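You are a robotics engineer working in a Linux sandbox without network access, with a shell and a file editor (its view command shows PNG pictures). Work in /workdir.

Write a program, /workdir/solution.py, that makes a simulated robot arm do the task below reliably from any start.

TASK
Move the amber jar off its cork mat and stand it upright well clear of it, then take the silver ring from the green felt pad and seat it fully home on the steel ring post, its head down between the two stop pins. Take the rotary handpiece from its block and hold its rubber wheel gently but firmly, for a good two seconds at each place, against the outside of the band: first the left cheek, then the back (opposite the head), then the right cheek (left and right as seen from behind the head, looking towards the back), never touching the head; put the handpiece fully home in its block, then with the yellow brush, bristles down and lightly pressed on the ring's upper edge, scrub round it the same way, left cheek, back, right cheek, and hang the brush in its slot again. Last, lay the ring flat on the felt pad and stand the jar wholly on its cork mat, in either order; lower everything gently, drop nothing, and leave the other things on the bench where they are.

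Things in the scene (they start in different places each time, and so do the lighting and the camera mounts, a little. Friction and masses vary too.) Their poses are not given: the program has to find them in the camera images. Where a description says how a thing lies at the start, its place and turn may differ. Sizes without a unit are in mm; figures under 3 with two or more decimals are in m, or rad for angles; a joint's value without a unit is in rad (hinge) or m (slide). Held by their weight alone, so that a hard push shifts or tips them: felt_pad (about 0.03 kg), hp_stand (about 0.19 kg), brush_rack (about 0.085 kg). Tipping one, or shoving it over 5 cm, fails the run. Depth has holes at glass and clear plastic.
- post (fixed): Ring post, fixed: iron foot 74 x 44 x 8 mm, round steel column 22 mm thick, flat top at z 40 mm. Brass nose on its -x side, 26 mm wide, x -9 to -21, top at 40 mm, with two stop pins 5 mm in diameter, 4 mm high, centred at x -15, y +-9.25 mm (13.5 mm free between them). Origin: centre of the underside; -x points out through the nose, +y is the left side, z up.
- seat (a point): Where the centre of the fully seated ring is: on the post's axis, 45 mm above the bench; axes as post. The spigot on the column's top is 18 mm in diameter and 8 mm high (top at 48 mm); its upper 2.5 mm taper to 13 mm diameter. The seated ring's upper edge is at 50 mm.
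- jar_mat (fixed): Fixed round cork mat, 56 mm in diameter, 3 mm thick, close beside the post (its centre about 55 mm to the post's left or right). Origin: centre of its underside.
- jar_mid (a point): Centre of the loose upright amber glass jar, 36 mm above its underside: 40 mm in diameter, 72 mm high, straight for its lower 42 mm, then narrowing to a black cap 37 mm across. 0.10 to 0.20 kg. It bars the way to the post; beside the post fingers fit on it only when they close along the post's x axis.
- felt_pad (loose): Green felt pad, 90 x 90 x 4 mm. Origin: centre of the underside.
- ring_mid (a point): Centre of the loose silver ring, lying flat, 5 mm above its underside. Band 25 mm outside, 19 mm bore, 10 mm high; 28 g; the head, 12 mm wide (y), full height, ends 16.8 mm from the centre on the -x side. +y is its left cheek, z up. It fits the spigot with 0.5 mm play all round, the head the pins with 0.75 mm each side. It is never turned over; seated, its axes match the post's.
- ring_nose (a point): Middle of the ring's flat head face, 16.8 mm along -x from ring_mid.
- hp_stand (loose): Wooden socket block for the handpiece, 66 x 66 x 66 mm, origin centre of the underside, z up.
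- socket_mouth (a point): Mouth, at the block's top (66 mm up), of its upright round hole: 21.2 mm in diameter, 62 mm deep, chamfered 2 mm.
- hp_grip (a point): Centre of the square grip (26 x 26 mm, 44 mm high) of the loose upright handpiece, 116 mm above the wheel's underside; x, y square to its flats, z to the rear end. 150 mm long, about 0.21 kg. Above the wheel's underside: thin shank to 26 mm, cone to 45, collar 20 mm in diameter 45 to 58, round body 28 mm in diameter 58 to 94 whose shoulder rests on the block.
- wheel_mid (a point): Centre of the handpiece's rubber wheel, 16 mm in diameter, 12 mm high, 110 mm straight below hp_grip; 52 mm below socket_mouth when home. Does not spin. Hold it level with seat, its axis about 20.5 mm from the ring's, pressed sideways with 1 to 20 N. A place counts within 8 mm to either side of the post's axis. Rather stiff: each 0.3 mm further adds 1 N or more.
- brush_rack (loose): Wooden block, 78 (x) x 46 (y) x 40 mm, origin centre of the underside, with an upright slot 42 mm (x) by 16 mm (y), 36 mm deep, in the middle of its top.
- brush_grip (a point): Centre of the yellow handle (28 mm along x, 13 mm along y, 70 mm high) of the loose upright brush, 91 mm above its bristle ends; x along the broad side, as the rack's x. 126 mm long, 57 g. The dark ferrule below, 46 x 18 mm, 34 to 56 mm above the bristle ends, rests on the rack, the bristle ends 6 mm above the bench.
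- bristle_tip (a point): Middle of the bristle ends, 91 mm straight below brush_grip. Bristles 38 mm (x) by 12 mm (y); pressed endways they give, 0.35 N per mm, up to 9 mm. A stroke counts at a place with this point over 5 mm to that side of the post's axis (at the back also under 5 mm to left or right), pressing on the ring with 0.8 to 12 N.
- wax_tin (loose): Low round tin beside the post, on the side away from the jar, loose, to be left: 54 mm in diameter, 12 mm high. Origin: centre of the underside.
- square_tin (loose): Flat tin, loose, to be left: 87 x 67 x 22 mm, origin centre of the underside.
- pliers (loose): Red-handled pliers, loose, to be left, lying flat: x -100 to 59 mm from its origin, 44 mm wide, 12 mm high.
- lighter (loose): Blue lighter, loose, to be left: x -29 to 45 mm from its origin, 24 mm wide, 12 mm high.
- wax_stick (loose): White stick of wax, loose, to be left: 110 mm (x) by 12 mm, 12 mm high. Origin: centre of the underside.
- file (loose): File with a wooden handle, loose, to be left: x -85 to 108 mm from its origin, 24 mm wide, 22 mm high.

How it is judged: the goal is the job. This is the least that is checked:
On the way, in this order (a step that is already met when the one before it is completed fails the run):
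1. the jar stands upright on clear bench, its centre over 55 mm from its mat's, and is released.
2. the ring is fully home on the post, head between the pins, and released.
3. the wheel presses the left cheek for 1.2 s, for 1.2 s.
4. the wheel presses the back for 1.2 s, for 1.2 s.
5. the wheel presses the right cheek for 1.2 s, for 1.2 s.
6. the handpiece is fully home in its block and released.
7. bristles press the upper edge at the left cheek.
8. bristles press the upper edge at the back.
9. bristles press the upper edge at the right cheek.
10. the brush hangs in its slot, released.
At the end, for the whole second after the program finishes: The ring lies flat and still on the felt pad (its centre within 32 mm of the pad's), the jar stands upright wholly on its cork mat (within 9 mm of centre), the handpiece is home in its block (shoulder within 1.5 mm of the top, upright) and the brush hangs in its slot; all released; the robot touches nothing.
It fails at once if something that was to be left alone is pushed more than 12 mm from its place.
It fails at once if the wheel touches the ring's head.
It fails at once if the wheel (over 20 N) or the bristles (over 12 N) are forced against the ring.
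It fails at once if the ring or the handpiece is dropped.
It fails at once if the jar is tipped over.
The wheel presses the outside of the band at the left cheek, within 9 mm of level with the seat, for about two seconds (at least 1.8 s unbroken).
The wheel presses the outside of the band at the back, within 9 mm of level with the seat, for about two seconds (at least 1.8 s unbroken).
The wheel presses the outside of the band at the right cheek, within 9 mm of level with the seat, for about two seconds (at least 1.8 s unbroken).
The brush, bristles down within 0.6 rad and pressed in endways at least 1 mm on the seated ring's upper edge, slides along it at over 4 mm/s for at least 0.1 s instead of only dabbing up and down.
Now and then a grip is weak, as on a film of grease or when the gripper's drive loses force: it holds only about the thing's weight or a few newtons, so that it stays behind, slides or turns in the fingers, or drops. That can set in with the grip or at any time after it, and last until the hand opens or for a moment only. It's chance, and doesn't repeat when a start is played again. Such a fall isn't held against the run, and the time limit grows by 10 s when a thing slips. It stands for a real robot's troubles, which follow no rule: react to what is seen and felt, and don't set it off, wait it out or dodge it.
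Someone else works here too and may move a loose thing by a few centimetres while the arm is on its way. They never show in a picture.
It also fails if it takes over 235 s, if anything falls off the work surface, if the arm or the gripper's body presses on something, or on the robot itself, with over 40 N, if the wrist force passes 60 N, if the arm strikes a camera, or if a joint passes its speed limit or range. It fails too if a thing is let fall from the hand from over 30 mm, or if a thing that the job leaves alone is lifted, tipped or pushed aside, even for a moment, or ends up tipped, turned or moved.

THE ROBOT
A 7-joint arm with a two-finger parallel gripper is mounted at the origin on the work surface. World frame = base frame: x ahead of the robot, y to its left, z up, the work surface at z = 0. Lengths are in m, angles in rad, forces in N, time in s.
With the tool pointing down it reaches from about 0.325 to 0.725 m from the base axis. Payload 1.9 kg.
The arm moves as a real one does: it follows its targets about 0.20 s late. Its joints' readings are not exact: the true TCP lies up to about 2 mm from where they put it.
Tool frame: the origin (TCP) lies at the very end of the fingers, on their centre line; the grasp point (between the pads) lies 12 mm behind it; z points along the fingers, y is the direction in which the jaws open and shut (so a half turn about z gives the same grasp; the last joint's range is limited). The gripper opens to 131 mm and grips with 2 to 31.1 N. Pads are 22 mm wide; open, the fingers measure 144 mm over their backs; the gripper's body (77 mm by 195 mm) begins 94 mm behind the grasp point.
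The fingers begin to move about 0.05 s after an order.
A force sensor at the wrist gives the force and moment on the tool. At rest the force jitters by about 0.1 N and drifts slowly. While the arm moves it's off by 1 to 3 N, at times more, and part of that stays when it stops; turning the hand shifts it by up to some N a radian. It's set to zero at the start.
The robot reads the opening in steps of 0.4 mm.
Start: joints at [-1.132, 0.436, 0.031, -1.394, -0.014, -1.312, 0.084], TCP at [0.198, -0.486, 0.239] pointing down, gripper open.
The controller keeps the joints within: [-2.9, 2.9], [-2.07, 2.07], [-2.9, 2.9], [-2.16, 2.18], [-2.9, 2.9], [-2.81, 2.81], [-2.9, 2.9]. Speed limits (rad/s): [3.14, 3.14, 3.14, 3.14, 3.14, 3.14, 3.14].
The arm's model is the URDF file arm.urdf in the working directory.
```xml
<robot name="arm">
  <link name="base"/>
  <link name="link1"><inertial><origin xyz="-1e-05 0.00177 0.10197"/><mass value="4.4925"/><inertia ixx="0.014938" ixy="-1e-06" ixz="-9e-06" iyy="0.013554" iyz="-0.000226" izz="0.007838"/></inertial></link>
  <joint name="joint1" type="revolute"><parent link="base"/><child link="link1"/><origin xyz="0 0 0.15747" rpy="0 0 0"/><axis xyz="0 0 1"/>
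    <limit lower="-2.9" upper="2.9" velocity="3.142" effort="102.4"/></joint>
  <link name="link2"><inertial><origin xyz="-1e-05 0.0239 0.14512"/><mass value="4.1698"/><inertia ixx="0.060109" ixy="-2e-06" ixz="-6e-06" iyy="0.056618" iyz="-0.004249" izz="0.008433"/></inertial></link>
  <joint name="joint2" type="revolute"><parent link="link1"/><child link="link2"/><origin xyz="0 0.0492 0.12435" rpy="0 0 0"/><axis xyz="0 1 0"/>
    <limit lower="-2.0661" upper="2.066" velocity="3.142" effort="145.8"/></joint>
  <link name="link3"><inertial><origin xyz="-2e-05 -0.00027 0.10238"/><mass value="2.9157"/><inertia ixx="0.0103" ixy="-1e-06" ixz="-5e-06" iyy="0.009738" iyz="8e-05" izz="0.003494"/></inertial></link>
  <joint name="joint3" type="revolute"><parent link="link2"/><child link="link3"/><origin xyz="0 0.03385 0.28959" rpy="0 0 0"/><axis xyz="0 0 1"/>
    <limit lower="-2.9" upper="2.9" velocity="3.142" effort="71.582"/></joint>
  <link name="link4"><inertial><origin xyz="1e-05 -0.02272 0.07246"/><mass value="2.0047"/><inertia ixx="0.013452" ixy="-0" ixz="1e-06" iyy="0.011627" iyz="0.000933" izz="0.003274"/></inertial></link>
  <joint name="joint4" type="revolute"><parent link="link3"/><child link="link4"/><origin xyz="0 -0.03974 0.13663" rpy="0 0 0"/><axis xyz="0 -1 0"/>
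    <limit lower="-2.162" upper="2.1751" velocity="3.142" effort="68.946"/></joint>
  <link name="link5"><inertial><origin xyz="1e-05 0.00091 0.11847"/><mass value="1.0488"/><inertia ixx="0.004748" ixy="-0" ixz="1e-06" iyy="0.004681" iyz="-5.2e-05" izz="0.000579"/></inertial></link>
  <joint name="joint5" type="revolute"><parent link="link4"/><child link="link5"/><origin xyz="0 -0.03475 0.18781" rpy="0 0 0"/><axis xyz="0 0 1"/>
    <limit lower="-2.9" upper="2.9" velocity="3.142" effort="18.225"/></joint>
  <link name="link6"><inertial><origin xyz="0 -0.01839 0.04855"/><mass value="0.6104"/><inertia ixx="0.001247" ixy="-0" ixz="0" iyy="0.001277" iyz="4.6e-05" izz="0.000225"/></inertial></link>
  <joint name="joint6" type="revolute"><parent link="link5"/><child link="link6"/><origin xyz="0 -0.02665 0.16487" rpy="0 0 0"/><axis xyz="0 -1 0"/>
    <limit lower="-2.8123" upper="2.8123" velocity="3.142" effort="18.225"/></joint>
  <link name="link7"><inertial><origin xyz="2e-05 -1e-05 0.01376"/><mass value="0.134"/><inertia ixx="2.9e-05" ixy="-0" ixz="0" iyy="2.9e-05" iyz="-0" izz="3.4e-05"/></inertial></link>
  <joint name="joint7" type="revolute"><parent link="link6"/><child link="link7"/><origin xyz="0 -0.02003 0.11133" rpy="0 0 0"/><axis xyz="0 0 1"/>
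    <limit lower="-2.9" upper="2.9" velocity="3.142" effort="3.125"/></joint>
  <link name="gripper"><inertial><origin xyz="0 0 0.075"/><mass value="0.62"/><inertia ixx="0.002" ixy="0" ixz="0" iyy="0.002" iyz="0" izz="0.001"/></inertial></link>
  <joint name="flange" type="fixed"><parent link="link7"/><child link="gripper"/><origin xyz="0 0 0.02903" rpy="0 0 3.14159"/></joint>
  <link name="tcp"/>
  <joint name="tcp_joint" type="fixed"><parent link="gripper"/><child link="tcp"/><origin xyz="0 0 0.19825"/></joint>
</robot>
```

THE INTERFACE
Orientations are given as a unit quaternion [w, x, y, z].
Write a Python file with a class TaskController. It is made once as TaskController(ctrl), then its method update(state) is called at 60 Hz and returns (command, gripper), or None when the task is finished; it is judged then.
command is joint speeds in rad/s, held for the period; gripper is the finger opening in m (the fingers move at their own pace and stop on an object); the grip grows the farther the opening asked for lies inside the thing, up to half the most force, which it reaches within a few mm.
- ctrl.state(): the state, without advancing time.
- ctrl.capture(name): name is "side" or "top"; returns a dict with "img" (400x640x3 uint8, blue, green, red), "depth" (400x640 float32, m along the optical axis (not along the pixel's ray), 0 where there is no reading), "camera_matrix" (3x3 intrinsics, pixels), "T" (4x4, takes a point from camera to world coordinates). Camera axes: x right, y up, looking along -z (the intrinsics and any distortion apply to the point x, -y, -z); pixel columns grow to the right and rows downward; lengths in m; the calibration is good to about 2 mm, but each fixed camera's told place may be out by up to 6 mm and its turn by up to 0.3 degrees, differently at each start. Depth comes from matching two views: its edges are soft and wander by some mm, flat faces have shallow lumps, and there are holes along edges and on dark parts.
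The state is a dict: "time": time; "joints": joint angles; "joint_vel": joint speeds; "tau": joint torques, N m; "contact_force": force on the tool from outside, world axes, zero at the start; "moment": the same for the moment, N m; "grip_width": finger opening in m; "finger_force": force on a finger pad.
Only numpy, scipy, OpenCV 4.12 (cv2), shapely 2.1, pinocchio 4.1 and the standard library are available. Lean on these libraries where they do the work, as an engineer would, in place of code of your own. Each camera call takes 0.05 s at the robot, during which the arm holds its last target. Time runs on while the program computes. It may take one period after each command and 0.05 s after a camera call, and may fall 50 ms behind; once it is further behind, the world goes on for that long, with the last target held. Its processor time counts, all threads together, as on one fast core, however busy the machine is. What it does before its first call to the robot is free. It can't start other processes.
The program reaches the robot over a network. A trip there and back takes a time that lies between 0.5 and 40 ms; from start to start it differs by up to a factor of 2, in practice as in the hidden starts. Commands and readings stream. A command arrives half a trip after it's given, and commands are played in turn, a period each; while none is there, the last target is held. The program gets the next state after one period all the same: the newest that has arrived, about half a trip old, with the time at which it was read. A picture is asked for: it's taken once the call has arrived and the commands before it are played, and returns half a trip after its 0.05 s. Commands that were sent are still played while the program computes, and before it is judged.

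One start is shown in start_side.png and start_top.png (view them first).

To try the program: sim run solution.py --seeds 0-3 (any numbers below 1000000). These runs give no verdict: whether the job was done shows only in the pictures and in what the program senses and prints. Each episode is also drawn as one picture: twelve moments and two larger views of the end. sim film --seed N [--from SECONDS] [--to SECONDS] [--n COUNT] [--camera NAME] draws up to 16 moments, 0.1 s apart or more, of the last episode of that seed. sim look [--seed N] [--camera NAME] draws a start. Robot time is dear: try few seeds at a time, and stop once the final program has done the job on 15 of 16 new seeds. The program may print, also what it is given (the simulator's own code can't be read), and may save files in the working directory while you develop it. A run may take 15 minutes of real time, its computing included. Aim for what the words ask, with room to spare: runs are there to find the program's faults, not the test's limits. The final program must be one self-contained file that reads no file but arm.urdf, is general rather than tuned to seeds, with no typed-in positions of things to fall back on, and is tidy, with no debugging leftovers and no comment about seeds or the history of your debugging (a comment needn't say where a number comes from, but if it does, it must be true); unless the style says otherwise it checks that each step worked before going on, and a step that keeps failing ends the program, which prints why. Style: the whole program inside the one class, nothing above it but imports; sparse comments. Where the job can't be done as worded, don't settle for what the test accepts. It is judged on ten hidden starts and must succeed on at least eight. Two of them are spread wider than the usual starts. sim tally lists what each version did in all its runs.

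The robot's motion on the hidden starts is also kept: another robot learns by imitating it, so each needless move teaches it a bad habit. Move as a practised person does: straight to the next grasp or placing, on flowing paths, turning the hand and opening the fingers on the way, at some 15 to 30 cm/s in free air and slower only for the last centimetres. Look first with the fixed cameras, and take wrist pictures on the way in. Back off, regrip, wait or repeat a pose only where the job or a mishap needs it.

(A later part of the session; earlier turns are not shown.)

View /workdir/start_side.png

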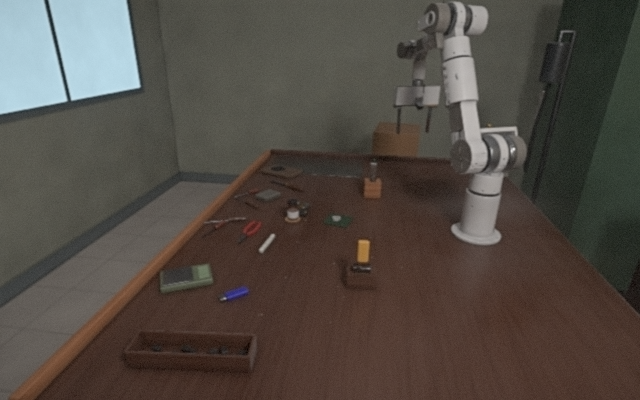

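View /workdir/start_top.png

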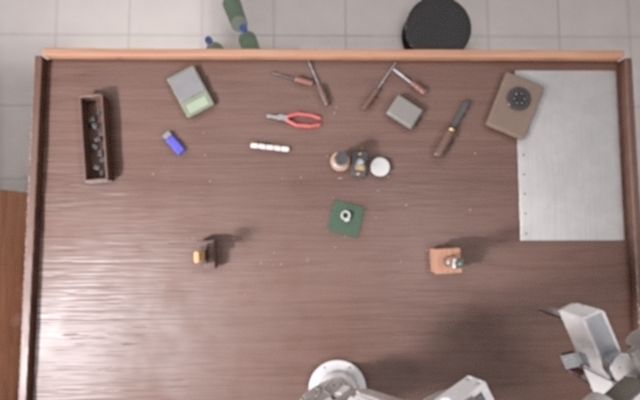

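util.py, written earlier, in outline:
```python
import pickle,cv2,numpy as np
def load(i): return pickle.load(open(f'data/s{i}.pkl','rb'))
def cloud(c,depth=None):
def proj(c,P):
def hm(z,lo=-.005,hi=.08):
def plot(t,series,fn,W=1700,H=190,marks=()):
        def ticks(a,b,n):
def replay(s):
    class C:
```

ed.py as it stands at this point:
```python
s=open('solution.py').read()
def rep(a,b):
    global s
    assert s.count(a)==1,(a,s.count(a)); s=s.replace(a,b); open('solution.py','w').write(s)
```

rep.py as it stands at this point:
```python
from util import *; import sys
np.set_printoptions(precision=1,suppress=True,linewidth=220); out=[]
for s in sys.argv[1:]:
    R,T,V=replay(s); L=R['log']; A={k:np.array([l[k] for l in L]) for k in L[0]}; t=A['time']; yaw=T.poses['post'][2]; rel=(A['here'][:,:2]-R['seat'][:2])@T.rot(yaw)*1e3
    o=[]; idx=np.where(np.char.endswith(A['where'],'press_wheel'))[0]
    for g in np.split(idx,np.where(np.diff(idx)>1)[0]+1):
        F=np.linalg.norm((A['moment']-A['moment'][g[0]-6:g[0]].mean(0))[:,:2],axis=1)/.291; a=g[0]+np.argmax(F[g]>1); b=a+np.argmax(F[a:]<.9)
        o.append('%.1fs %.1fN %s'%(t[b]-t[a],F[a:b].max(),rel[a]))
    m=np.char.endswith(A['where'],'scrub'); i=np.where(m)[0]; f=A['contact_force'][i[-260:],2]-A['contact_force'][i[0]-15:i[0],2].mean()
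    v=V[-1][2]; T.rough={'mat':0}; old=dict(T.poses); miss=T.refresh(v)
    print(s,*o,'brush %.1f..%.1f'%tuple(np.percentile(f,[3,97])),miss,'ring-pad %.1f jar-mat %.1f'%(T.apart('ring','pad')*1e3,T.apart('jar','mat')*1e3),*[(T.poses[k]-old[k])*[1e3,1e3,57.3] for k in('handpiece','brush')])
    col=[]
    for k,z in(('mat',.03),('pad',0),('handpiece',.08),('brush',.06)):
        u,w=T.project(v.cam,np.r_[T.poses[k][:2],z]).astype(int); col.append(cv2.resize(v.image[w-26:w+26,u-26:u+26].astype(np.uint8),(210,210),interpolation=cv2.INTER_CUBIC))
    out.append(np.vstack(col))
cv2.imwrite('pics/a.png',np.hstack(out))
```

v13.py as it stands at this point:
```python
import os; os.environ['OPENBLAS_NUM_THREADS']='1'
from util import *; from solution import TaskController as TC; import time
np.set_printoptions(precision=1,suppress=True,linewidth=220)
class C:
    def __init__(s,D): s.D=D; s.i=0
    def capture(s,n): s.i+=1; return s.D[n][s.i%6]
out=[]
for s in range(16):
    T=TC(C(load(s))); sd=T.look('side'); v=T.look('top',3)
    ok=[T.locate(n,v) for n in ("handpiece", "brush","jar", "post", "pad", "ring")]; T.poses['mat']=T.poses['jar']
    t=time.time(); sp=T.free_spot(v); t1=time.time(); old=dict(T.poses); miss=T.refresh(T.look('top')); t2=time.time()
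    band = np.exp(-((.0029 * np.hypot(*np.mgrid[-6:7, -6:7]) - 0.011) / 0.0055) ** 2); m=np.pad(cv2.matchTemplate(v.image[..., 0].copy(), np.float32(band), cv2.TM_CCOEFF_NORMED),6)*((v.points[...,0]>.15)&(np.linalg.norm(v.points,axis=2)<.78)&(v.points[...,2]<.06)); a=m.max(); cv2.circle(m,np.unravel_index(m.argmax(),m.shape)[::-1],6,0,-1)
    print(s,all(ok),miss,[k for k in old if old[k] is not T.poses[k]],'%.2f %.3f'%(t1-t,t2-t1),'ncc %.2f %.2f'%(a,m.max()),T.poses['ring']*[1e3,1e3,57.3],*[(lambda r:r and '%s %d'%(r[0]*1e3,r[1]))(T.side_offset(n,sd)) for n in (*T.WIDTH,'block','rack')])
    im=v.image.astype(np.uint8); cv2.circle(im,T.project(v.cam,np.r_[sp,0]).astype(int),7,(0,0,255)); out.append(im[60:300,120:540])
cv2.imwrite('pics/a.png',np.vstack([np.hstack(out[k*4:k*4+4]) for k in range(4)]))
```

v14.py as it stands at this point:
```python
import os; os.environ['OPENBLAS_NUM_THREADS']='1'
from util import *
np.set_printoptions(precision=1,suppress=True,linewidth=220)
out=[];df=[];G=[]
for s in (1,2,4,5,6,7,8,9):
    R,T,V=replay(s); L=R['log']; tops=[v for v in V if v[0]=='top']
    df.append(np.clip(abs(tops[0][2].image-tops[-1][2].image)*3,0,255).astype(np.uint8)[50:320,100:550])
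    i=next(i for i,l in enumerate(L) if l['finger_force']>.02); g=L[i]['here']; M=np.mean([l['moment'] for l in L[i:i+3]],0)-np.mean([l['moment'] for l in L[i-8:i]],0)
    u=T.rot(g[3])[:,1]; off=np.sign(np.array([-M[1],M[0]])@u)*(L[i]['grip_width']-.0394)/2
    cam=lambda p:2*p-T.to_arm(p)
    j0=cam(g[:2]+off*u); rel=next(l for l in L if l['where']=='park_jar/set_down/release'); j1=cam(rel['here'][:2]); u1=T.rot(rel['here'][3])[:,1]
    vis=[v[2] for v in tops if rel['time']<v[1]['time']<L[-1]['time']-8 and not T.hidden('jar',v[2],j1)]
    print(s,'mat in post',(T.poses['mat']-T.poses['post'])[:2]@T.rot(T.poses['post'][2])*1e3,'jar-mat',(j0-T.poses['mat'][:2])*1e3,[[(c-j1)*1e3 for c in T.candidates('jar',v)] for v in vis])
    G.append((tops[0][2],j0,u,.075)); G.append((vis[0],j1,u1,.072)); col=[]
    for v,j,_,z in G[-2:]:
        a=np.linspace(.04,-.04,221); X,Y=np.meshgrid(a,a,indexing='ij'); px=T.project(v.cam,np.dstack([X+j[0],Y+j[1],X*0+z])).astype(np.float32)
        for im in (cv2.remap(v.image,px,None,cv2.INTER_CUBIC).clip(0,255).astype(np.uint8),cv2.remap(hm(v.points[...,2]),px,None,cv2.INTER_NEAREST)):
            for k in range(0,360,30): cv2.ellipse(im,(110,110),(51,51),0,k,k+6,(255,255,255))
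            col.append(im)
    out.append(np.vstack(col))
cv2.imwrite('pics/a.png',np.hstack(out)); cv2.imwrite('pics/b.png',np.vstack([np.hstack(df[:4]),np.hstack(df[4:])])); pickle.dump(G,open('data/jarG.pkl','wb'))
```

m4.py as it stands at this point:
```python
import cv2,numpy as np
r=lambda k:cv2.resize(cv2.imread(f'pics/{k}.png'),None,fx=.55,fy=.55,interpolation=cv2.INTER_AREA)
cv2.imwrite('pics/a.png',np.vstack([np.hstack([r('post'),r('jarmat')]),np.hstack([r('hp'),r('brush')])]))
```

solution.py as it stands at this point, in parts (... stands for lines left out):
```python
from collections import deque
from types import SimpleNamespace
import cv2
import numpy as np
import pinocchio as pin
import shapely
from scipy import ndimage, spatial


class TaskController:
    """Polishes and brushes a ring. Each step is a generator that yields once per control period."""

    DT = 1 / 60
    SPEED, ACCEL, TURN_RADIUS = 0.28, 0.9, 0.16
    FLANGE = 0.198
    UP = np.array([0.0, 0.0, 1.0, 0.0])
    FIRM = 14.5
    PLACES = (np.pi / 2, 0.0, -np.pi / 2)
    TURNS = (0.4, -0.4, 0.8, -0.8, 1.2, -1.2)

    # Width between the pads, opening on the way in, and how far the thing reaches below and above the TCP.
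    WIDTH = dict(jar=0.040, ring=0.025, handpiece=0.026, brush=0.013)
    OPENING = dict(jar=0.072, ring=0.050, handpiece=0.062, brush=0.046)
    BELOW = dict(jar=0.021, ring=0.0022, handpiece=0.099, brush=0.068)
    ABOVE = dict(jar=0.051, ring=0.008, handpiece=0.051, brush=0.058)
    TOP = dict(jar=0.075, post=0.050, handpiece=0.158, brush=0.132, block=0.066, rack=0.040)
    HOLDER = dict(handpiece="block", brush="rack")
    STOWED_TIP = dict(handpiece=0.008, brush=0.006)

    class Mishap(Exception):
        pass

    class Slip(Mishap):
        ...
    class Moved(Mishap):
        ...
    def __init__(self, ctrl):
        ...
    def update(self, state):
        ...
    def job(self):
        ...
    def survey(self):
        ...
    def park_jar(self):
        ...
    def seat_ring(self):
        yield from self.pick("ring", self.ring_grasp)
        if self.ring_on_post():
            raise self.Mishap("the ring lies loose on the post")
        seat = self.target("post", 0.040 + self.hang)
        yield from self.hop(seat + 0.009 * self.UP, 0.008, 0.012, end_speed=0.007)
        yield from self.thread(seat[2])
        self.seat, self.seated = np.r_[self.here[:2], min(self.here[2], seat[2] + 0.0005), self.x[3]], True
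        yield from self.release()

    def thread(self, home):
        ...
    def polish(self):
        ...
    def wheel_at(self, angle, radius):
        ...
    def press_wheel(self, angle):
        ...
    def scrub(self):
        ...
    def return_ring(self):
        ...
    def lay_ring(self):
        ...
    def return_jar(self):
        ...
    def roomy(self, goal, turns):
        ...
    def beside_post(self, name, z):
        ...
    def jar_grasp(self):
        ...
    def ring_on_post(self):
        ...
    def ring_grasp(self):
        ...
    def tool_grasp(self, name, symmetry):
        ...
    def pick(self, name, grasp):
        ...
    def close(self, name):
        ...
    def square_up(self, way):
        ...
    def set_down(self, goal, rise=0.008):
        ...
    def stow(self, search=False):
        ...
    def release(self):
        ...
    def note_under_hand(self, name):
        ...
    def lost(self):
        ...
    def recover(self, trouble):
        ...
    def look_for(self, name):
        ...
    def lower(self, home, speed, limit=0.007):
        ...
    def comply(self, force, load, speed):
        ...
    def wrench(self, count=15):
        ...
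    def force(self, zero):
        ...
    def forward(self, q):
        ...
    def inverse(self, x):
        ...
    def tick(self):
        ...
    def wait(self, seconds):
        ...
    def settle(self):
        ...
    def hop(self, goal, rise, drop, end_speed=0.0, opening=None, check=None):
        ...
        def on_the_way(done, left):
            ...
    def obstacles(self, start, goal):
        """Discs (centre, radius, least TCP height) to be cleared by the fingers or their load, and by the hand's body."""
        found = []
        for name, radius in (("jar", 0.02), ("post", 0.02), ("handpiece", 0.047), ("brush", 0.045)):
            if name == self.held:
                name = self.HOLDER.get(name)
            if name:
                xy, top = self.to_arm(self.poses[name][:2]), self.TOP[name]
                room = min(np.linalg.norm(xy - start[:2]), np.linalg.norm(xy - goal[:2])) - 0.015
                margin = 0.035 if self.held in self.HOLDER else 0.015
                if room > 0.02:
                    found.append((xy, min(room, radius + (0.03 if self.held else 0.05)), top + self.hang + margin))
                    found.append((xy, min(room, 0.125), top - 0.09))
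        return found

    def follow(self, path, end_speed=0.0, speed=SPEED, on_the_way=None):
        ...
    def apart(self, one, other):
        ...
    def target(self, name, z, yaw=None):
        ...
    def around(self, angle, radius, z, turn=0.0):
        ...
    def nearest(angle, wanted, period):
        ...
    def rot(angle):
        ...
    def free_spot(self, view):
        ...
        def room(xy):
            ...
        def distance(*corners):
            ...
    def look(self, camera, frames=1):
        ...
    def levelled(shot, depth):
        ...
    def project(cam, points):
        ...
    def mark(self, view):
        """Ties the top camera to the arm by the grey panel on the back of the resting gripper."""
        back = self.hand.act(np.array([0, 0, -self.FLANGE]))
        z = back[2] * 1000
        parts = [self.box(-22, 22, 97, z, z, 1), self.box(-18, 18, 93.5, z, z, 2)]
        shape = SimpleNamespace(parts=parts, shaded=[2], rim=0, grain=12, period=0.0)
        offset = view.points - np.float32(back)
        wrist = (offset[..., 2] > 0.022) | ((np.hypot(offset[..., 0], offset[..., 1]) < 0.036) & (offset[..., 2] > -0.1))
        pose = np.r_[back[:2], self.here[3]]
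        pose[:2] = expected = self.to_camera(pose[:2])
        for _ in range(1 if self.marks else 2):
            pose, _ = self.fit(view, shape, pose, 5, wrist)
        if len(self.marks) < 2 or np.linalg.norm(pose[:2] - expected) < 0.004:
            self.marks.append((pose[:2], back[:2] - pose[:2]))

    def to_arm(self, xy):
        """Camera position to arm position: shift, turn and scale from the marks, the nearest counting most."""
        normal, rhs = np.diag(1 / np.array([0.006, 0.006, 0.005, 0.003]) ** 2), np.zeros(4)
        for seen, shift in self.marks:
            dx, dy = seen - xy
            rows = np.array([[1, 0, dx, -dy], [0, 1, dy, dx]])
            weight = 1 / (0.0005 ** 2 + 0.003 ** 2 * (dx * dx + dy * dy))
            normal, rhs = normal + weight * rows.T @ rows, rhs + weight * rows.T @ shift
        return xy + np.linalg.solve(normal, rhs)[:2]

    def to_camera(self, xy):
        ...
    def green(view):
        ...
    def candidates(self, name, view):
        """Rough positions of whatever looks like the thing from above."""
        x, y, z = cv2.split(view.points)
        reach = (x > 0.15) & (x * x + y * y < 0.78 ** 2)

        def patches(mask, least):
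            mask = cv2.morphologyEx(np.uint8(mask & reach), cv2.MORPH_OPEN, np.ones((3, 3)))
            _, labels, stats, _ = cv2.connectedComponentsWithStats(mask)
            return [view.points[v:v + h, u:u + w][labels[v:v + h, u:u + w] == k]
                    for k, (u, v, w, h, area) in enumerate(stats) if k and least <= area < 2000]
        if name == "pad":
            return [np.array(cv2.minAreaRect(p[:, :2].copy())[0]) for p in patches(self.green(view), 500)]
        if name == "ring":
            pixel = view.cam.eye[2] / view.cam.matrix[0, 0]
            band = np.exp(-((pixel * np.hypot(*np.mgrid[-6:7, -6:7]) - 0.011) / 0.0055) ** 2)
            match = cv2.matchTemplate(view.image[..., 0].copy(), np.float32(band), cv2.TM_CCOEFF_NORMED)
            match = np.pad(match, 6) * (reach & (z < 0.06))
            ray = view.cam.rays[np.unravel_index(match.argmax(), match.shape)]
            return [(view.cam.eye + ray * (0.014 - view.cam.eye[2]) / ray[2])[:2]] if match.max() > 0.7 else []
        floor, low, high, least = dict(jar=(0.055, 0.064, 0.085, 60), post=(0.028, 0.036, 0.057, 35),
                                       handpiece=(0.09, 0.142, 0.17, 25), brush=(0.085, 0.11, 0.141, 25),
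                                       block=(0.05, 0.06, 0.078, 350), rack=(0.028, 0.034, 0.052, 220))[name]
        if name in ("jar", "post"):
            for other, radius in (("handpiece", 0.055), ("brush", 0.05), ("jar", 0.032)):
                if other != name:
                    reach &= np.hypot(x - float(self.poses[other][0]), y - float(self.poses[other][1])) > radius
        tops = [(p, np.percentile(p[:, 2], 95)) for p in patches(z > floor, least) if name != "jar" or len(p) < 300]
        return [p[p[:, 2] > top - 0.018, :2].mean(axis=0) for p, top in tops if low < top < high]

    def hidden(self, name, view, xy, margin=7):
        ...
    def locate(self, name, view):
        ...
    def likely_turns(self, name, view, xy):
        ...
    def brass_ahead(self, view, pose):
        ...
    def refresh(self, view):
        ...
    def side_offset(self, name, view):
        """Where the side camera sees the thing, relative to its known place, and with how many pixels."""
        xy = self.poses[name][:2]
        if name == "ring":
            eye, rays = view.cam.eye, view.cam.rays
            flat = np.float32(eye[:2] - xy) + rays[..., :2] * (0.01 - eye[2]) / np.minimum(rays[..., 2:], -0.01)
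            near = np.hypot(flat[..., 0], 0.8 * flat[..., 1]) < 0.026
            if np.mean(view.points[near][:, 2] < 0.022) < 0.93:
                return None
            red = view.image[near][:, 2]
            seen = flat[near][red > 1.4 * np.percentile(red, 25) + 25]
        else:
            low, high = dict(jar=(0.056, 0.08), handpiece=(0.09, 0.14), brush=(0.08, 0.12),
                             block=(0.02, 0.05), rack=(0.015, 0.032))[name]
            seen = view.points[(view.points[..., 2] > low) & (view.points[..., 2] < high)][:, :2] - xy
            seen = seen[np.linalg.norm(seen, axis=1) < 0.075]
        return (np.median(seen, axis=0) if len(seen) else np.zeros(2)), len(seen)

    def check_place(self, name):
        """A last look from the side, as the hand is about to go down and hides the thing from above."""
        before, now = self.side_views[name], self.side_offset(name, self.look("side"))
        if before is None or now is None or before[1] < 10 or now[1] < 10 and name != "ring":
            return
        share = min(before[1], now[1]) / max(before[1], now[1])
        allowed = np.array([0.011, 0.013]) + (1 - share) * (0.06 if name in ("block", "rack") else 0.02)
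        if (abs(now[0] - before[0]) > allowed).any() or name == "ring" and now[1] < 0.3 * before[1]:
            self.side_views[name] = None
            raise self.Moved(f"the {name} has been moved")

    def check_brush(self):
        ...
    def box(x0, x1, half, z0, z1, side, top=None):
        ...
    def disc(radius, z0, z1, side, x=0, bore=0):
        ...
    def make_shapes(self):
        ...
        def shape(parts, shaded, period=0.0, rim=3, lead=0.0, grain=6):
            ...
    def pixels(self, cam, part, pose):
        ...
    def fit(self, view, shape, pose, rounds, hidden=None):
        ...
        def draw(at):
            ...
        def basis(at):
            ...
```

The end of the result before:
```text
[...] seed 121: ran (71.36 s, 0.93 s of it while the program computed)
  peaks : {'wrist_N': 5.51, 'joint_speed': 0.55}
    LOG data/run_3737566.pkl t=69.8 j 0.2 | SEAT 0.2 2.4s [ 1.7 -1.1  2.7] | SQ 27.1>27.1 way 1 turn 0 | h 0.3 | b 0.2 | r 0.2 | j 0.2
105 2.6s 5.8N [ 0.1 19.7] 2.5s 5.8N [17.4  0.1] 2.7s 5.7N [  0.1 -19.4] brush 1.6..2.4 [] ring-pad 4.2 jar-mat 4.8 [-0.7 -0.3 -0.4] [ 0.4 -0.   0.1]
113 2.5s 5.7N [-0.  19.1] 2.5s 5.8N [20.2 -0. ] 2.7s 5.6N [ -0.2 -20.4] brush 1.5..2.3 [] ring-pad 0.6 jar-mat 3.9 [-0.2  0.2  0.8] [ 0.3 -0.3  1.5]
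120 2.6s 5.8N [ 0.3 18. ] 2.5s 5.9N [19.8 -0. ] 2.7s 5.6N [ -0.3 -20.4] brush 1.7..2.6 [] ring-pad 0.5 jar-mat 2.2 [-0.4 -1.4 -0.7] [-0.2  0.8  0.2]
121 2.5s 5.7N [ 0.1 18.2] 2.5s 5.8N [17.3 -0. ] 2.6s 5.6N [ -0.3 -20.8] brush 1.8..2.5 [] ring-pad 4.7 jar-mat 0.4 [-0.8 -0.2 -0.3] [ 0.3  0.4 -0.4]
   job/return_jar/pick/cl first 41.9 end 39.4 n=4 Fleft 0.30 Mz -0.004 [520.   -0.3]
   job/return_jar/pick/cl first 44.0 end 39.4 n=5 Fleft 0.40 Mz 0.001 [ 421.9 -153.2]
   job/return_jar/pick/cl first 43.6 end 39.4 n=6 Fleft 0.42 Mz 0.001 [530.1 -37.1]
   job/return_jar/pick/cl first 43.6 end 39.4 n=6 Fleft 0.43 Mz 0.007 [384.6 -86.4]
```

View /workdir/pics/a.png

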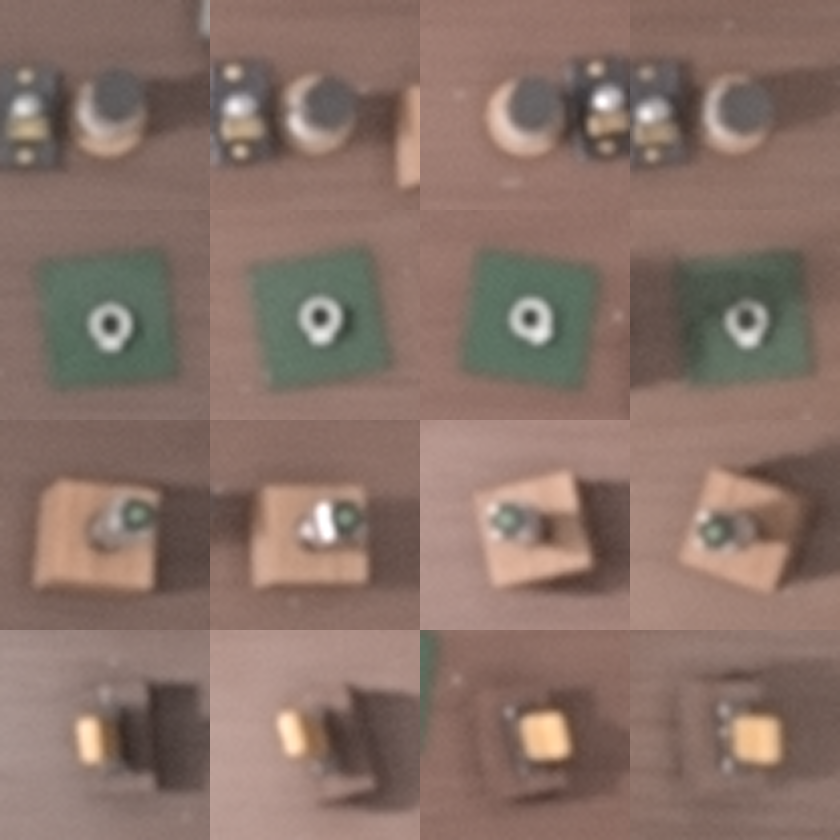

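```bash
cd /workdir; cat > v21.py <<'E'
import os; os.environ['OPENBLAS_NUM_THREADS']='1'
from util import *; import sys
np.set_printoptions(precision=1,suppress=True,linewidth=220); out=[]
for s in (105,113,121,10,12,13):
    R,T,V=replay(s); L=R['log']; at=lambda t:min(L,key=lambda l:abs(l['time']-t)); print(s,*[np.r_[m]*1e3 for m in R['marks']]); row=[]; k=1
    fin=dict(T.poses); T.poses.pop('jar'); T.locate('jar',V[1][2]); print('  side ref',T.side_offset('jar',V[0][2]),'jar0-mat',(T.poses['jar']-fin['mat'])*1e3)
    rel=next(l for l in L if l['where'].endswith('park_jar/set_down/release')); T.poses['jar']=np.r_[T.to_camera(rel['here'][:2]),0]
    print('  ',*[(lambda r:(r[0]*1e3,r[1]))(T.side_offset('jar',v)) for n,st,v in V if n=='side' and st['time']>12])
    for n,st,v in V:
        l=at(st['time'])
        if n=='top' and l['where'].endswith('close') and len(row)<6:
            M=T.forward(st['joints']); m=min(R['marks'],key=lambda m:np.linalg.norm(m[0]+m[1]-M.translation[:2])); X,Y=np.meshgrid(np.linspace(.05,-.05,141),np.linspace(-.11,.11,309),indexing='ij')
            px=T.project(v.cam,np.dstack([X,Y,X*0-.198])@M.rotation.T+M.translation-[*m[1],0]).astype(np.float32)
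            a=cv2.remap(v.image,px,None,cv2.INTER_CUBIC).clip(0,255).astype(np.uint8); a[[45,95],23:285:4]=(0,0,255); a[45:95:4,[23,285]]=(0,0,255); row.append(a)
    out.append(np.hstack(row))
cv2.imwrite('pics/a.png',np.vstack(out))
E
python3 v21.py | sed 's/array//g'
```

View /workdir/pics/a.png

```text
105 [ 200.1 -478.5   -2.5   -5.9] [674.3 -55.3   1.   -5.5] [470.4 -90.6  -1.1  -3.9] [ 583.6 -209.    -1.9   -3.6] [411.5 262.9  -3.8  -2.4] [521.3   2.5  -1.3  -2.7]
  side ref (([-0.,  0.]), 50) jar0-mat [ 0.4 -2.3  0. ]
   (([-10.3,   1.3]), 37) (([-8.2,  0.4]), 45) (([-8.2,  1.4]), 42) (([-8.1,  2.9]), 40) (([-7.2,  0.6]), 48) (([-11.4,   1.6]), 33)
113 [ 200.3 -481.4   -2.7   -3. ] [ 580.1 -113.3   -2.6   -3.1] [441.3 -35.7  -1.7  -3.2] [ 558.7 -202.8   -2.    -3.1] [507.5 358.1   0.1   0.1] [579.4 -53.1  -1.1  -2.6] [ 423.8 -149.8   -1.9   -3.3]
  side ref (([-0., -0.]), 81) jar0-mat [ 0.2 -3.9  0. ]
   (([ 6.1, -1. ]), 32) (([9.7, 2.7]), 29) (([8.7, 4.9]), 28) (([10.3,  6.9]), 21) (([ 5.2, -1.1]), 13) (([6. , 4.7]), 34) (([6.2, 1.2]), 32)
121 [ 190.7 -484.8    7.     0.5] [ 483.4 -124.4    7.8    1.1] [424.1 135.4   7.3   1. ] [412.  259.3   5.7  -0.1] [487.  -63.7   7.3   1.7] [377.  -86.6   7.7   0.2]
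  side ref (([0., 0.]), 44) jar0-mat [-0.6  0.1  0. ]
   (([10.3, 15.4]), 31) (([14.1, 15.7]), 33) (([10.5, 18.5]), 23) (([10.7, 18.4]), 35) (([10.8, 14.6]), 40) (([10.2, 16.2]), 40)
10 [ 198.4 -485.5   -0.8    1.1] [ 530.7 -199.2    1.5    3.8] [ 414.1 -152.5    1.     1.7] [450.6 300.5  -1.5   5.9] [ 406.1 -322.5   -0.5    0.6] [ 546.4 -139.6    1.     1.7] [ 569.  -291.4   -1.1    4.1]
  side ref (([0., 0.]), 27) jar0-mat [ 1.5 -1.   0. ]
   (([-4.7, 18.8]), 28) (([-1.1, 14. ]), 32) (([ 2.1, 16.1]), 24) (([ 7.1, 25. ]), 5) (([-2.7, 11.9]), 25) (([-2.4, 19.1]), 23)
12 [ 194.2 -482.2    3.4   -2.1] [570.3  52.9   3.4   1.2] [446.8  73.9   5.1  -0. ] [538.9 326.2   2.9   0.2] [ 453.7 -187.8    3.2   -2.1] [580.7 114.3   3.7  -0.6] [449.5 168.8   3.1   0.8]
  side ref (([0., 0.]), 54) jar0-mat [-2.8 -1.   0. ]
   (([ 5.6, 17.2]), 62) (([ 2.9, 18.5]), 64) (([ 3.1, 17.9]), 62) (([ 5.6, 16.6]), 65) (([ 3.9, 16.2]), 59) (([ 3.1, 14. ]), 54)
13 [ 198.9 -477.3   -1.3   -7.1] [640.3 -40.2   3.5  -2.7] [537.5  94.2   3.1  -2.6] [582.4 344.5   3.   -1.2] [ 358.5 -235.9   -0.2   -6.1] [ 358.2 -235.7   -0.2   -6.2] [646.1  20.1   5.3  -3.3] [519.7 -13.    2.6  -2.6] [519.8 -13.5   2.5  -2.5]
  side ref (([0., 0.]), 45) jar0-mat [ 1.2 -0.3  0. ]
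   (([-3.8,  8.3]), 48) (([-5.8,  6.6]), 38) (([-4.1,  7.1]), 35) (([-3.9,  7.7]), 42) (([-2.1,  6.7]), 42) (([-3. ,  4.8]), 46) (([-4.5, 12.5]), 30)
```

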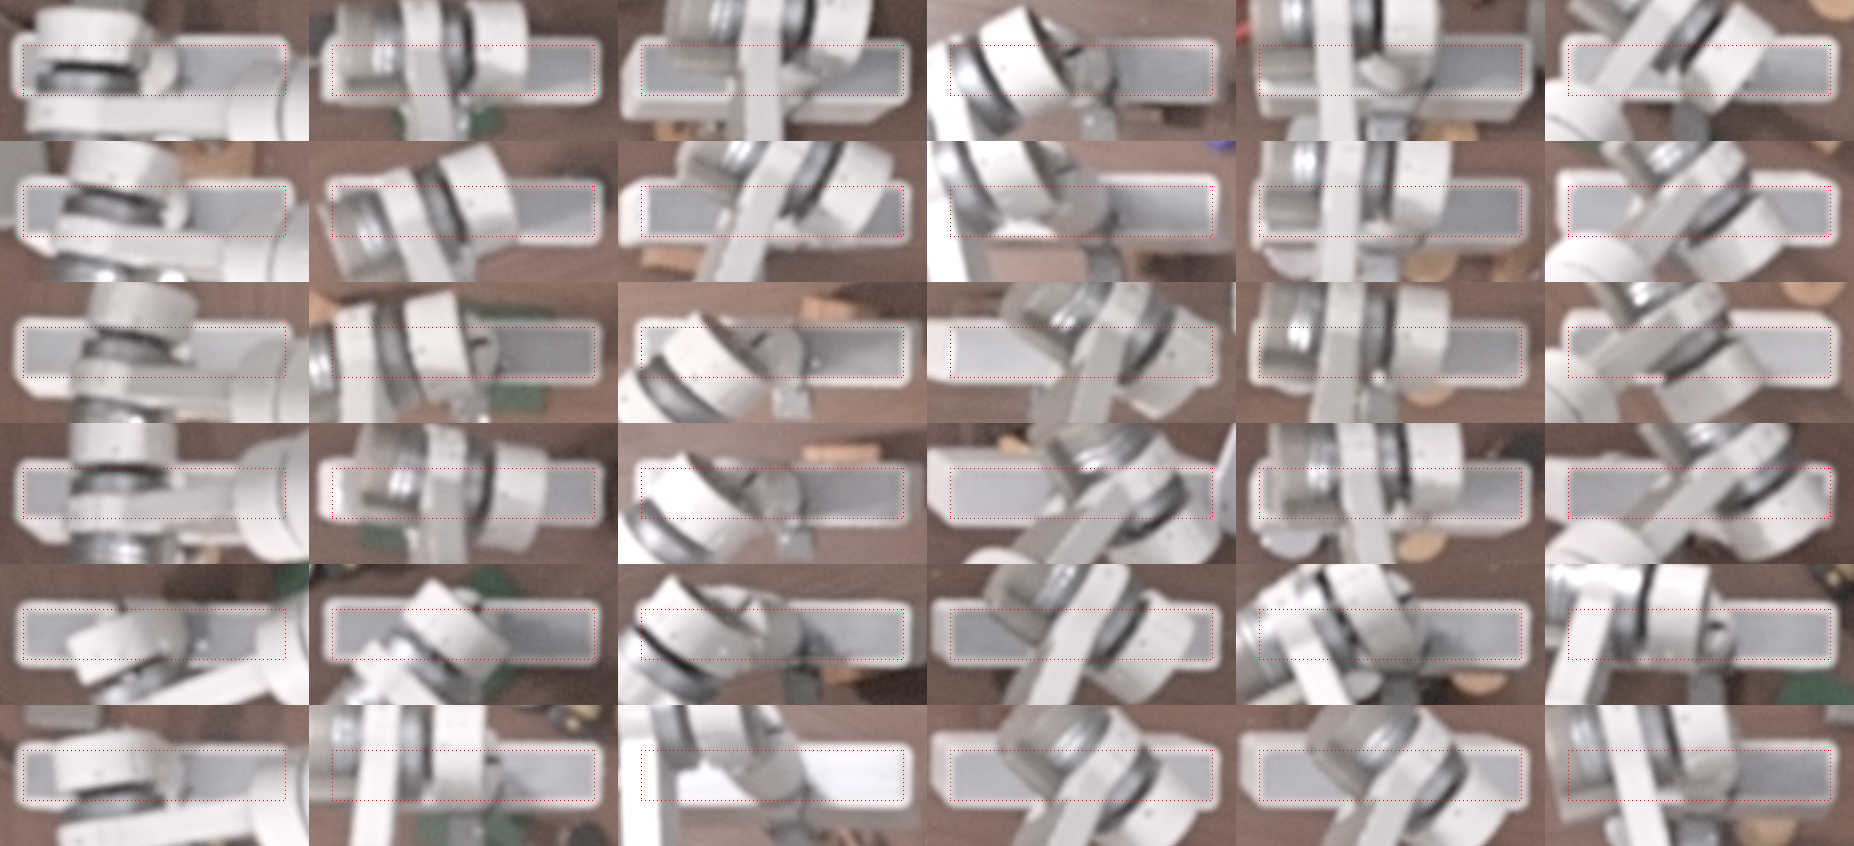

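```bash
cd /workdir; python3 - <<'E'
from ed import rep
rep('''        if len(self.marks) < 2 or np.linalg.norm(pose[:2] - expected) < 0.004:
            self.marks.append((pose[:2], back[:2] - pose[:2]))''','''        if not self.marks or np.linalg.norm(pose[:2] - expected) < (0.004 if len(self.marks) > 1 else 0.008):
            self.marks.append((pose[:2], back[:2] - pose[:2], 0.0008))''')
rep("for seen, shift in self.marks","for seen, shift, error in self.marks")
rep("(0.0005 ** 2 + 0.003","(error ** 2 + 0.003")
rep('''self.x[3]], True
''','''self.x[3]], True
        post = self.poses["post"][:2]
        self.marks.append((post, self.seat[:2] - post, 0.0005))
''')
rep('''            seen = seen[np.linalg.norm(seen, axis=1) < 0.075]
''','''            seen = seen[np.linalg.norm(seen, axis=1) < 0.075]
            for other, radius in self.RADIUS.items():
                if name not in (other, self.HOLDER.get(other)):
                    seen = seen[np.linalg.norm(seen + xy - self.poses[other][:2], axis=1) > radius + 0.008]
''')
rep('''for name, radius in (("jar", 0.02), ("post", 0.02), ("handpiece", 0.047), ("brush", 0.045)):''','''for name, radius in self.RADIUS.items():''')
rep('''            for other, radius in (("handpiece", 0.055), ("brush", 0.05), ("jar", 0.032)):
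                if other != name:
                    reach &= np.hypot(x - float(self.poses[other][0]), y - float(self.poses[other][1])) > radius
''','''            for other in {"handpiece", "brush", "jar"} - {name}:
                x0, y0 = np.float32(self.poses[other][:2])
                reach &= np.hypot(x - x0, y - y0) > self.RADIUS[other] + 0.01
''')
rep("    HOLDER = dict","    RADIUS = dict(jar=0.02, post=0.02, handpiece=0.047, brush=0.045)\n    HOLDER = dict")
rep("allowed = np.array([0.011, 0.013])","allowed = np.array([0.011, 0.015])")
rep("    FIRM = 14.5\n","    FIRM = 14.5  # least pad force of a sound grip, N\n")
rep('''    """Polishes and brushes a ring. Each step is a generator that yields once per control period."""''','''    """Polishes and brushes a ring. Each step is a generator that yields once per control period.

    The hand always points down; its target (x) and reading (here) are [x, y, z, yaw].
    Poses of things are [x, y, yaw] as the top camera sees them.
    """''')
E
python3 v20.py | head -2; sed -n 322,560p solution.py
```

```text
[[0.4 0.3 0.6 0.2 2.1 0.3]
 [1.6 2.7 0.  0.6 1.2 3.3]]
    def set_down(self, goal, rise=0.008):
        yield from self.hop(goal + (0.005 + 0.008 * self.slipped) * self.UP, rise, 0.005, end_speed=0.012)
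        left, _ = yield from self.lower(goal[2], 0.012)
        if left < -0.0028 and not self.slipped:
            raise self.Mishap(f"the {self.held} did not touch down")
        yield from self.release()

    def stow(self, search=False):
        """Puts the held tool home and returns how far it had slid down in the fingers."""
        name, holder = self.held, self.HOLDER[self.held]
        depth, slack = self.TOP[holder] - self.STOWED_TIP[name], 0.75 * self.ABOVE[name] * self.slipped
        self.refresh(self.look("top"))
        home = self.origin + np.insert(self.poses[holder] - self.poses[name], 2, 0.0)
        rise = max(self.TOP["post"] + self.hang + slack + 0.008 - self.x[2], 0.005)
        yield from self.hop(home + (depth + slack + 0.004) * self.UP, rise, 0.02, end_speed=0.025,
                            check=lambda: self.check_place(holder))
        across, pitch = ([(0, 0.0028), (0, -0.0028)], 0.0035) if name == "brush" else ([], 0.006)
        for shift in [(0, 0), *across, *((pitch * k, 0) for k in (1, -1, 2, -2, 3, -3))]:
            if any(shift):
                above = np.r_[home[:2] + self.rot(home[3]) @ shift, self.here[2] + 0.011, home[3]]
                yield from self.follow([self.x, np.r_[self.x[:2], above[2:]], above])
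            left, springy = yield from self.lower(home[2], 0.03 if self.slipped or any(shift) else 0.045)
            if left < depth - 0.012 or (name == "brush" and self.slipped and not springy):
                self.poses[name] = self.poses[holder].copy()
                yield from self.release()
                return left
            if not search:
                raise self.Moved(f"the {name} missed its {holder}")
        raise self.Mishap(f"the {name} will not go into its {holder}")

    def release(self):
        name, self.held, self.hang = self.held, None, 0.0
        if name not in self.HOLDER:
            self.note_under_hand(name)
        self.x[2] = self.here[2]
        self.rise, self.opening = self.ABOVE[name] + 0.015, self.OPENING[name]
        for _ in range(60):
            yield
            if self.state["grip_width"] > self.WIDTH[name] + 0.008:
                return
        raise self.Mishap("the fingers do not open")

    def note_under_hand(self, name):
        self.poses[name] = np.r_[self.to_camera(self.here[:2]), self.x[3]]
        self.rough[name] = self.poses[name][:2] if name == "jar" else np.inf

    def lost(self):
        return self.state["grip_width"] < self.WIDTH[self.held] - 0.009

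    def recover(self, trouble):
        """Gets the hand empty; then, unless the thing is known to stand between the fingers, looks again."""
        name, known = self.held, isinstance(trouble, self.Slip)
        lift = self.here - self.origin if name else None
        at_origin = name and known and np.linalg.norm(lift[:2]) < 0.003 and lift[2] < self.ABOVE[name] + 0.01
        if at_origin:
            self.x = self.origin + max(lift[2], 0.0) * self.UP
        yield from self.settle()
        self.slipped |= not isinstance(trouble, self.Moved)
        if name and self.lost():
            self.held, self.hang, self.opening = None, 0.0, self.OPENING[name]
            known = at_origin or name in self.HOLDER and np.linalg.norm(lift[:2]) < 0.015
            if name not in self.HOLDER:
                self.note_under_hand(name)
        elif at_origin or name == "jar":
            floor = self.origin[2] if at_origin else self.hang
            if self.here[2] > floor + 0.001:
                yield from self.lower(floor, 0.02, limit=0.001)
            yield from self.release()
            known = True
        elif name == "ring":
            yield from self.lay_ring()
            known = False
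        elif name:
            if not known:
                yield from self.look_for(self.HOLDER[name])
            yield from self.stow(search=True)
            known = True
        else:
            self.opening = max(self.opening, self.OPENING[self.wanted])
        yield from self.wait(0.1)
        if not known:
            yield from self.look_for(self.wanted)

    def look_for(self, name):
        """Swings the arm aside until the top camera has a clear view of the thing."""
        xy = self.poses[name][:2]
        bearing, now = np.arctan2(xy[1], xy[0]), np.arctan2(self.x[1], self.x[0])
        swings = (0.5, 0.85, -0.65) if now - bearing > 0.3 * bearing - 0.05 else (-0.65, -0.95, 0.5)
        for swing in swings:
            aside = np.clip(np.linalg.norm(self.x[:2]), 0.38, 0.5) * self.rot(bearing + swing)[:, 0]
            z = max(self.x[2], 0.13 + max(self.hang, 0.05))
            yield from self.hop(np.r_[aside, z, self.x[3]], max(0.02, self.rise), 0.0)
            yield from self.wait(0.15)
            view = self.look("top", frames=2)
            if name not in self.refresh(view) and not self.hidden(name, view, self.poses[name][:2], margin=16):
                return

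    def lower(self, home, speed, limit=0.007):
        """Goes down until the held thing is carried; returns the height left above home and whether it met a spring."""
        load = 3.2 if self.held in ("jar", "handpiece") else 2.0
        zero, loaded, touch = self.wrench(), 0.0, self.here[2]
        for _ in range(int(10 / self.DT)):
            force, left = self.force(zero), self.here[2] - home
            self.comply(force, load, np.clip(3.0 * (self.x[2] - home), 0.007, speed))
            loaded = loaded + self.DT if force[2] > 0.7 * load else 0.0
            touch = self.here[2] if force[2] < 0.6 else touch
            if loaded > (0.04 if left < 0.001 else 0.4) or left < -limit:
                break
            yield from self.tick()
        return left, touch - self.here[2] > 0.0018

    def comply(self, force, load, speed):
        """One period of pressing down with a given load while giving way sideways."""
        if force[2] < 0.6 * load:
            self.x[2] -= speed * self.DT
        else:
            self.x[2] = max(self.x[2] + 0.0006 * np.clip(force[2] - load, -3, 3) * self.DT, self.here[2] - 0.0008)
        side = force[:2] - np.clip(force[:2], -0.25, 0.25)
        self.x[:2] += np.clip(0.002 * side, -0.006, 0.006) * self.DT

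    def wrench(self, count=15):
        return np.mean(list(self.wrenches)[-count:], axis=0)

    def force(self, zero):
        # The side force comes from the moment, which is far quieter than the force reading.
        wrench, lever = self.wrench(3) - zero, self.FLANGE + self.hang
        return np.array([-wrench[4] / lever, wrench[3] / lever, wrench[2]])

    # ---- Motion ----

    def forward(self, q):
        pin.framesForwardKinematics(self.model, self.data, q)
        return self.data.oMf[self.tcp].copy()

    def inverse(self, x):
        q, turn = self.q.copy(), pin.rpy.rpyToMatrix(np.pi, 0.0, x[3])
        for _ in range(2):
            now = self.forward(q)
            jac = pin.computeFrameJacobian(self.model, self.data, q, self.tcp, pin.LOCAL_WORLD_ALIGNED)
            jac = np.vstack([jac, np.eye(7)[2]])
            error = np.r_[x[:3] - now.translation, pin.log3(turn @ now.rotation.T), -0.005 * q[2]]
            q += np.linalg.solve(jac.T @ jac + 1e-5 * np.eye(7), jac.T @ error)
        return np.clip(q, self.model.lowerPositionLimit + 0.02, self.model.upperPositionLimit - 0.02)

    def tick(self):
        yield
        if self.held and self.lost():
            raise self.Slip(f"the {self.held} is gone from the fingers")
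        if self.held and not self.slipped:
            if max(self.squeezes) < self.FIRM or self.state["grip_width"] < self.WIDTH[self.held] - 0.0025:
                raise self.Slip(f"the grip on the {self.held} gave way")

    def wait(self, seconds):
        for _ in range(round(seconds / self.DT)):
            yield from self.tick()

    def settle(self):
        for _ in range(50):
            yield
            if self.heights[-1] > self.heights[-2] + 0.0001:
                self.x[2] = max(self.x[2], self.here[2])
            if np.linalg.norm((self.x - self.here)[:3]) < 0.002 and np.ptp(self.heights) < 0.0005:
                return

    def hop(self, goal, rise, drop, end_speed=0.0, opening=None, check=None):
        """Straight up by rise, over what is in the way in one curve, straight down by drop."""
        start = self.x.copy()
        span = np.linalg.norm((goal - start)[:2])
        bend, arch = min(0.5, 0.09 / max(span, 1e-6)), min(0.025, span / 4)
        leave, enter = np.array([0, start[2] + rise]), np.array([1, goal[2] + drop])
        first, second = leave + [0, arch if rise else 0], enter + [0, arch if drop else 0]
        u = np.linspace(0, 1, 30)[:, None]
        obstacles = self.obstacles(start, goal)
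        for _ in range(25):
            a, b = first + bend * (second - first), second + bend * (first - second)
            curve = np.vstack([[0, start[2]], (1 - u) ** 2 * leave + 2 * u * (1 - u) * first + u ** 2 * a, a + u * (b - a),
                               (1 - u) ** 2 * b + 2 * u * (1 - u) * second + u ** 2 * enter, [1, goal[2]]])
            path = start + curve[:, :1] * (goal - start)
            path[:, 2] = curve[:, 1]
            short = np.zeros(len(path))
            for xy, radius, height in obstacles:
                short = np.maximum(short, (np.linalg.norm(path[:, :2] - xy, axis=1) < radius) * (height - path[:, 2]))
            if short.max() <= 0:
                break
            along = curve[short.argmax(), 0]
            first[1] += 0.012 * (1 - along)
            second[1] += 0.012 * along

        def on_the_way(done, left):
            nonlocal check
            if opening and (done > rise + 0.05 or left < drop + 0.02):
                self.opening = opening
            if check and left < drop + 0.01:
                check()
                check = None
        self.rise = 0.0
        yield from self.follow(path, end_speed, on_the_way=on_the_way)

    def obstacles(self, start, goal):
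        """Discs (centre, radius, least TCP height) to be cleared by the fingers or their load, and by the hand's body."""
        found = []
        for name, radius in self.RADIUS.items():
            if name == self.held:
                name = self.HOLDER.get(name)
            if name:
                xy, top = self.to_arm(self.poses[name][:2]), self.TOP[name]
                room = min(np.linalg.norm(xy - start[:2]), np.linalg.norm(xy - goal[:2])) - 0.015
                margin = 0.035 if self.held in self.HOLDER else 0.015
                if room > 0.02:
                    found.append((xy, min(room, radius + (0.03 if self.held else 0.05)), top + self.hang + margin))
                    found.append((xy, min(room, 0.125), top - 0.09))
        return found

    def follow(self, path, end_speed=0.0, speed=SPEED, on_the_way=None):
        """Runs along the path, slowing for its bends and its end; stops on a bump."""
        path, scale = np.array(path), np.array([1, 1, 1, self.TURN_RADIUS])
        along = np.r_[0, np.cumsum(np.linalg.norm(np.diff(path, axis=0) * scale, axis=1) + 1e-7)]
        s = np.linspace(0, along[-1], int(along[-1] / 0.002) + 8)
        points = np.column_stack([np.interp(s, along, column) for column in path.T])
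        bend = np.linalg.norm(np.gradient(np.gradient(points * scale, s, axis=0), s, axis=0), axis=1)
        limit = np.minimum(speed, np.sqrt(self.ACCEL / (abs(ndimage.uniform_filter1d(bend, 5)) + 1e-6)))
        limit = np.minimum(limit, max(end_speed, 0.02) + np.interp(s[-1] - s, [0, 0.025, 0.05, 0.1], [0, 0.085, 0.13, 0.28]))
        limit[0], limit[-1] = 0.0, end_speed
        v = np.sqrt((limit ** 2 + 2 * self.ACCEL * abs(s[:, None] - s)).min(axis=1))
        times = np.r_[0, np.cumsum(2 * np.diff(s) / (v[1:] + v[:-1]))]
        for t in np.arange(self.DT, times[-1] + self.DT, self.DT):
            done = np.interp(t, times, s)
            self.x = np.array([np.interp(done, along, column) for column in path.T])
            yield from self.tick()
            jolt = self.force(np.mean(list(self.wrenches)[:6], axis=0))
            touched = not self.held and self.state["finger_force"] > 0.3
            if t > 0.6 and (touched or np.linalg.norm(jolt) > 6.5) or np.linalg.norm(jolt) > 20:
                self.x = np.r_[self.here[:3], self.nearest(self.here[3], self.x[3], 2 * np.pi)] + 0.01 * self.UP
                self.rise = 0.05
                raise self.Mishap("bumped into something")
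            if on_the_way:
                on_the_way(done, s[-1] - done)

    def apart(self, one, other):
```

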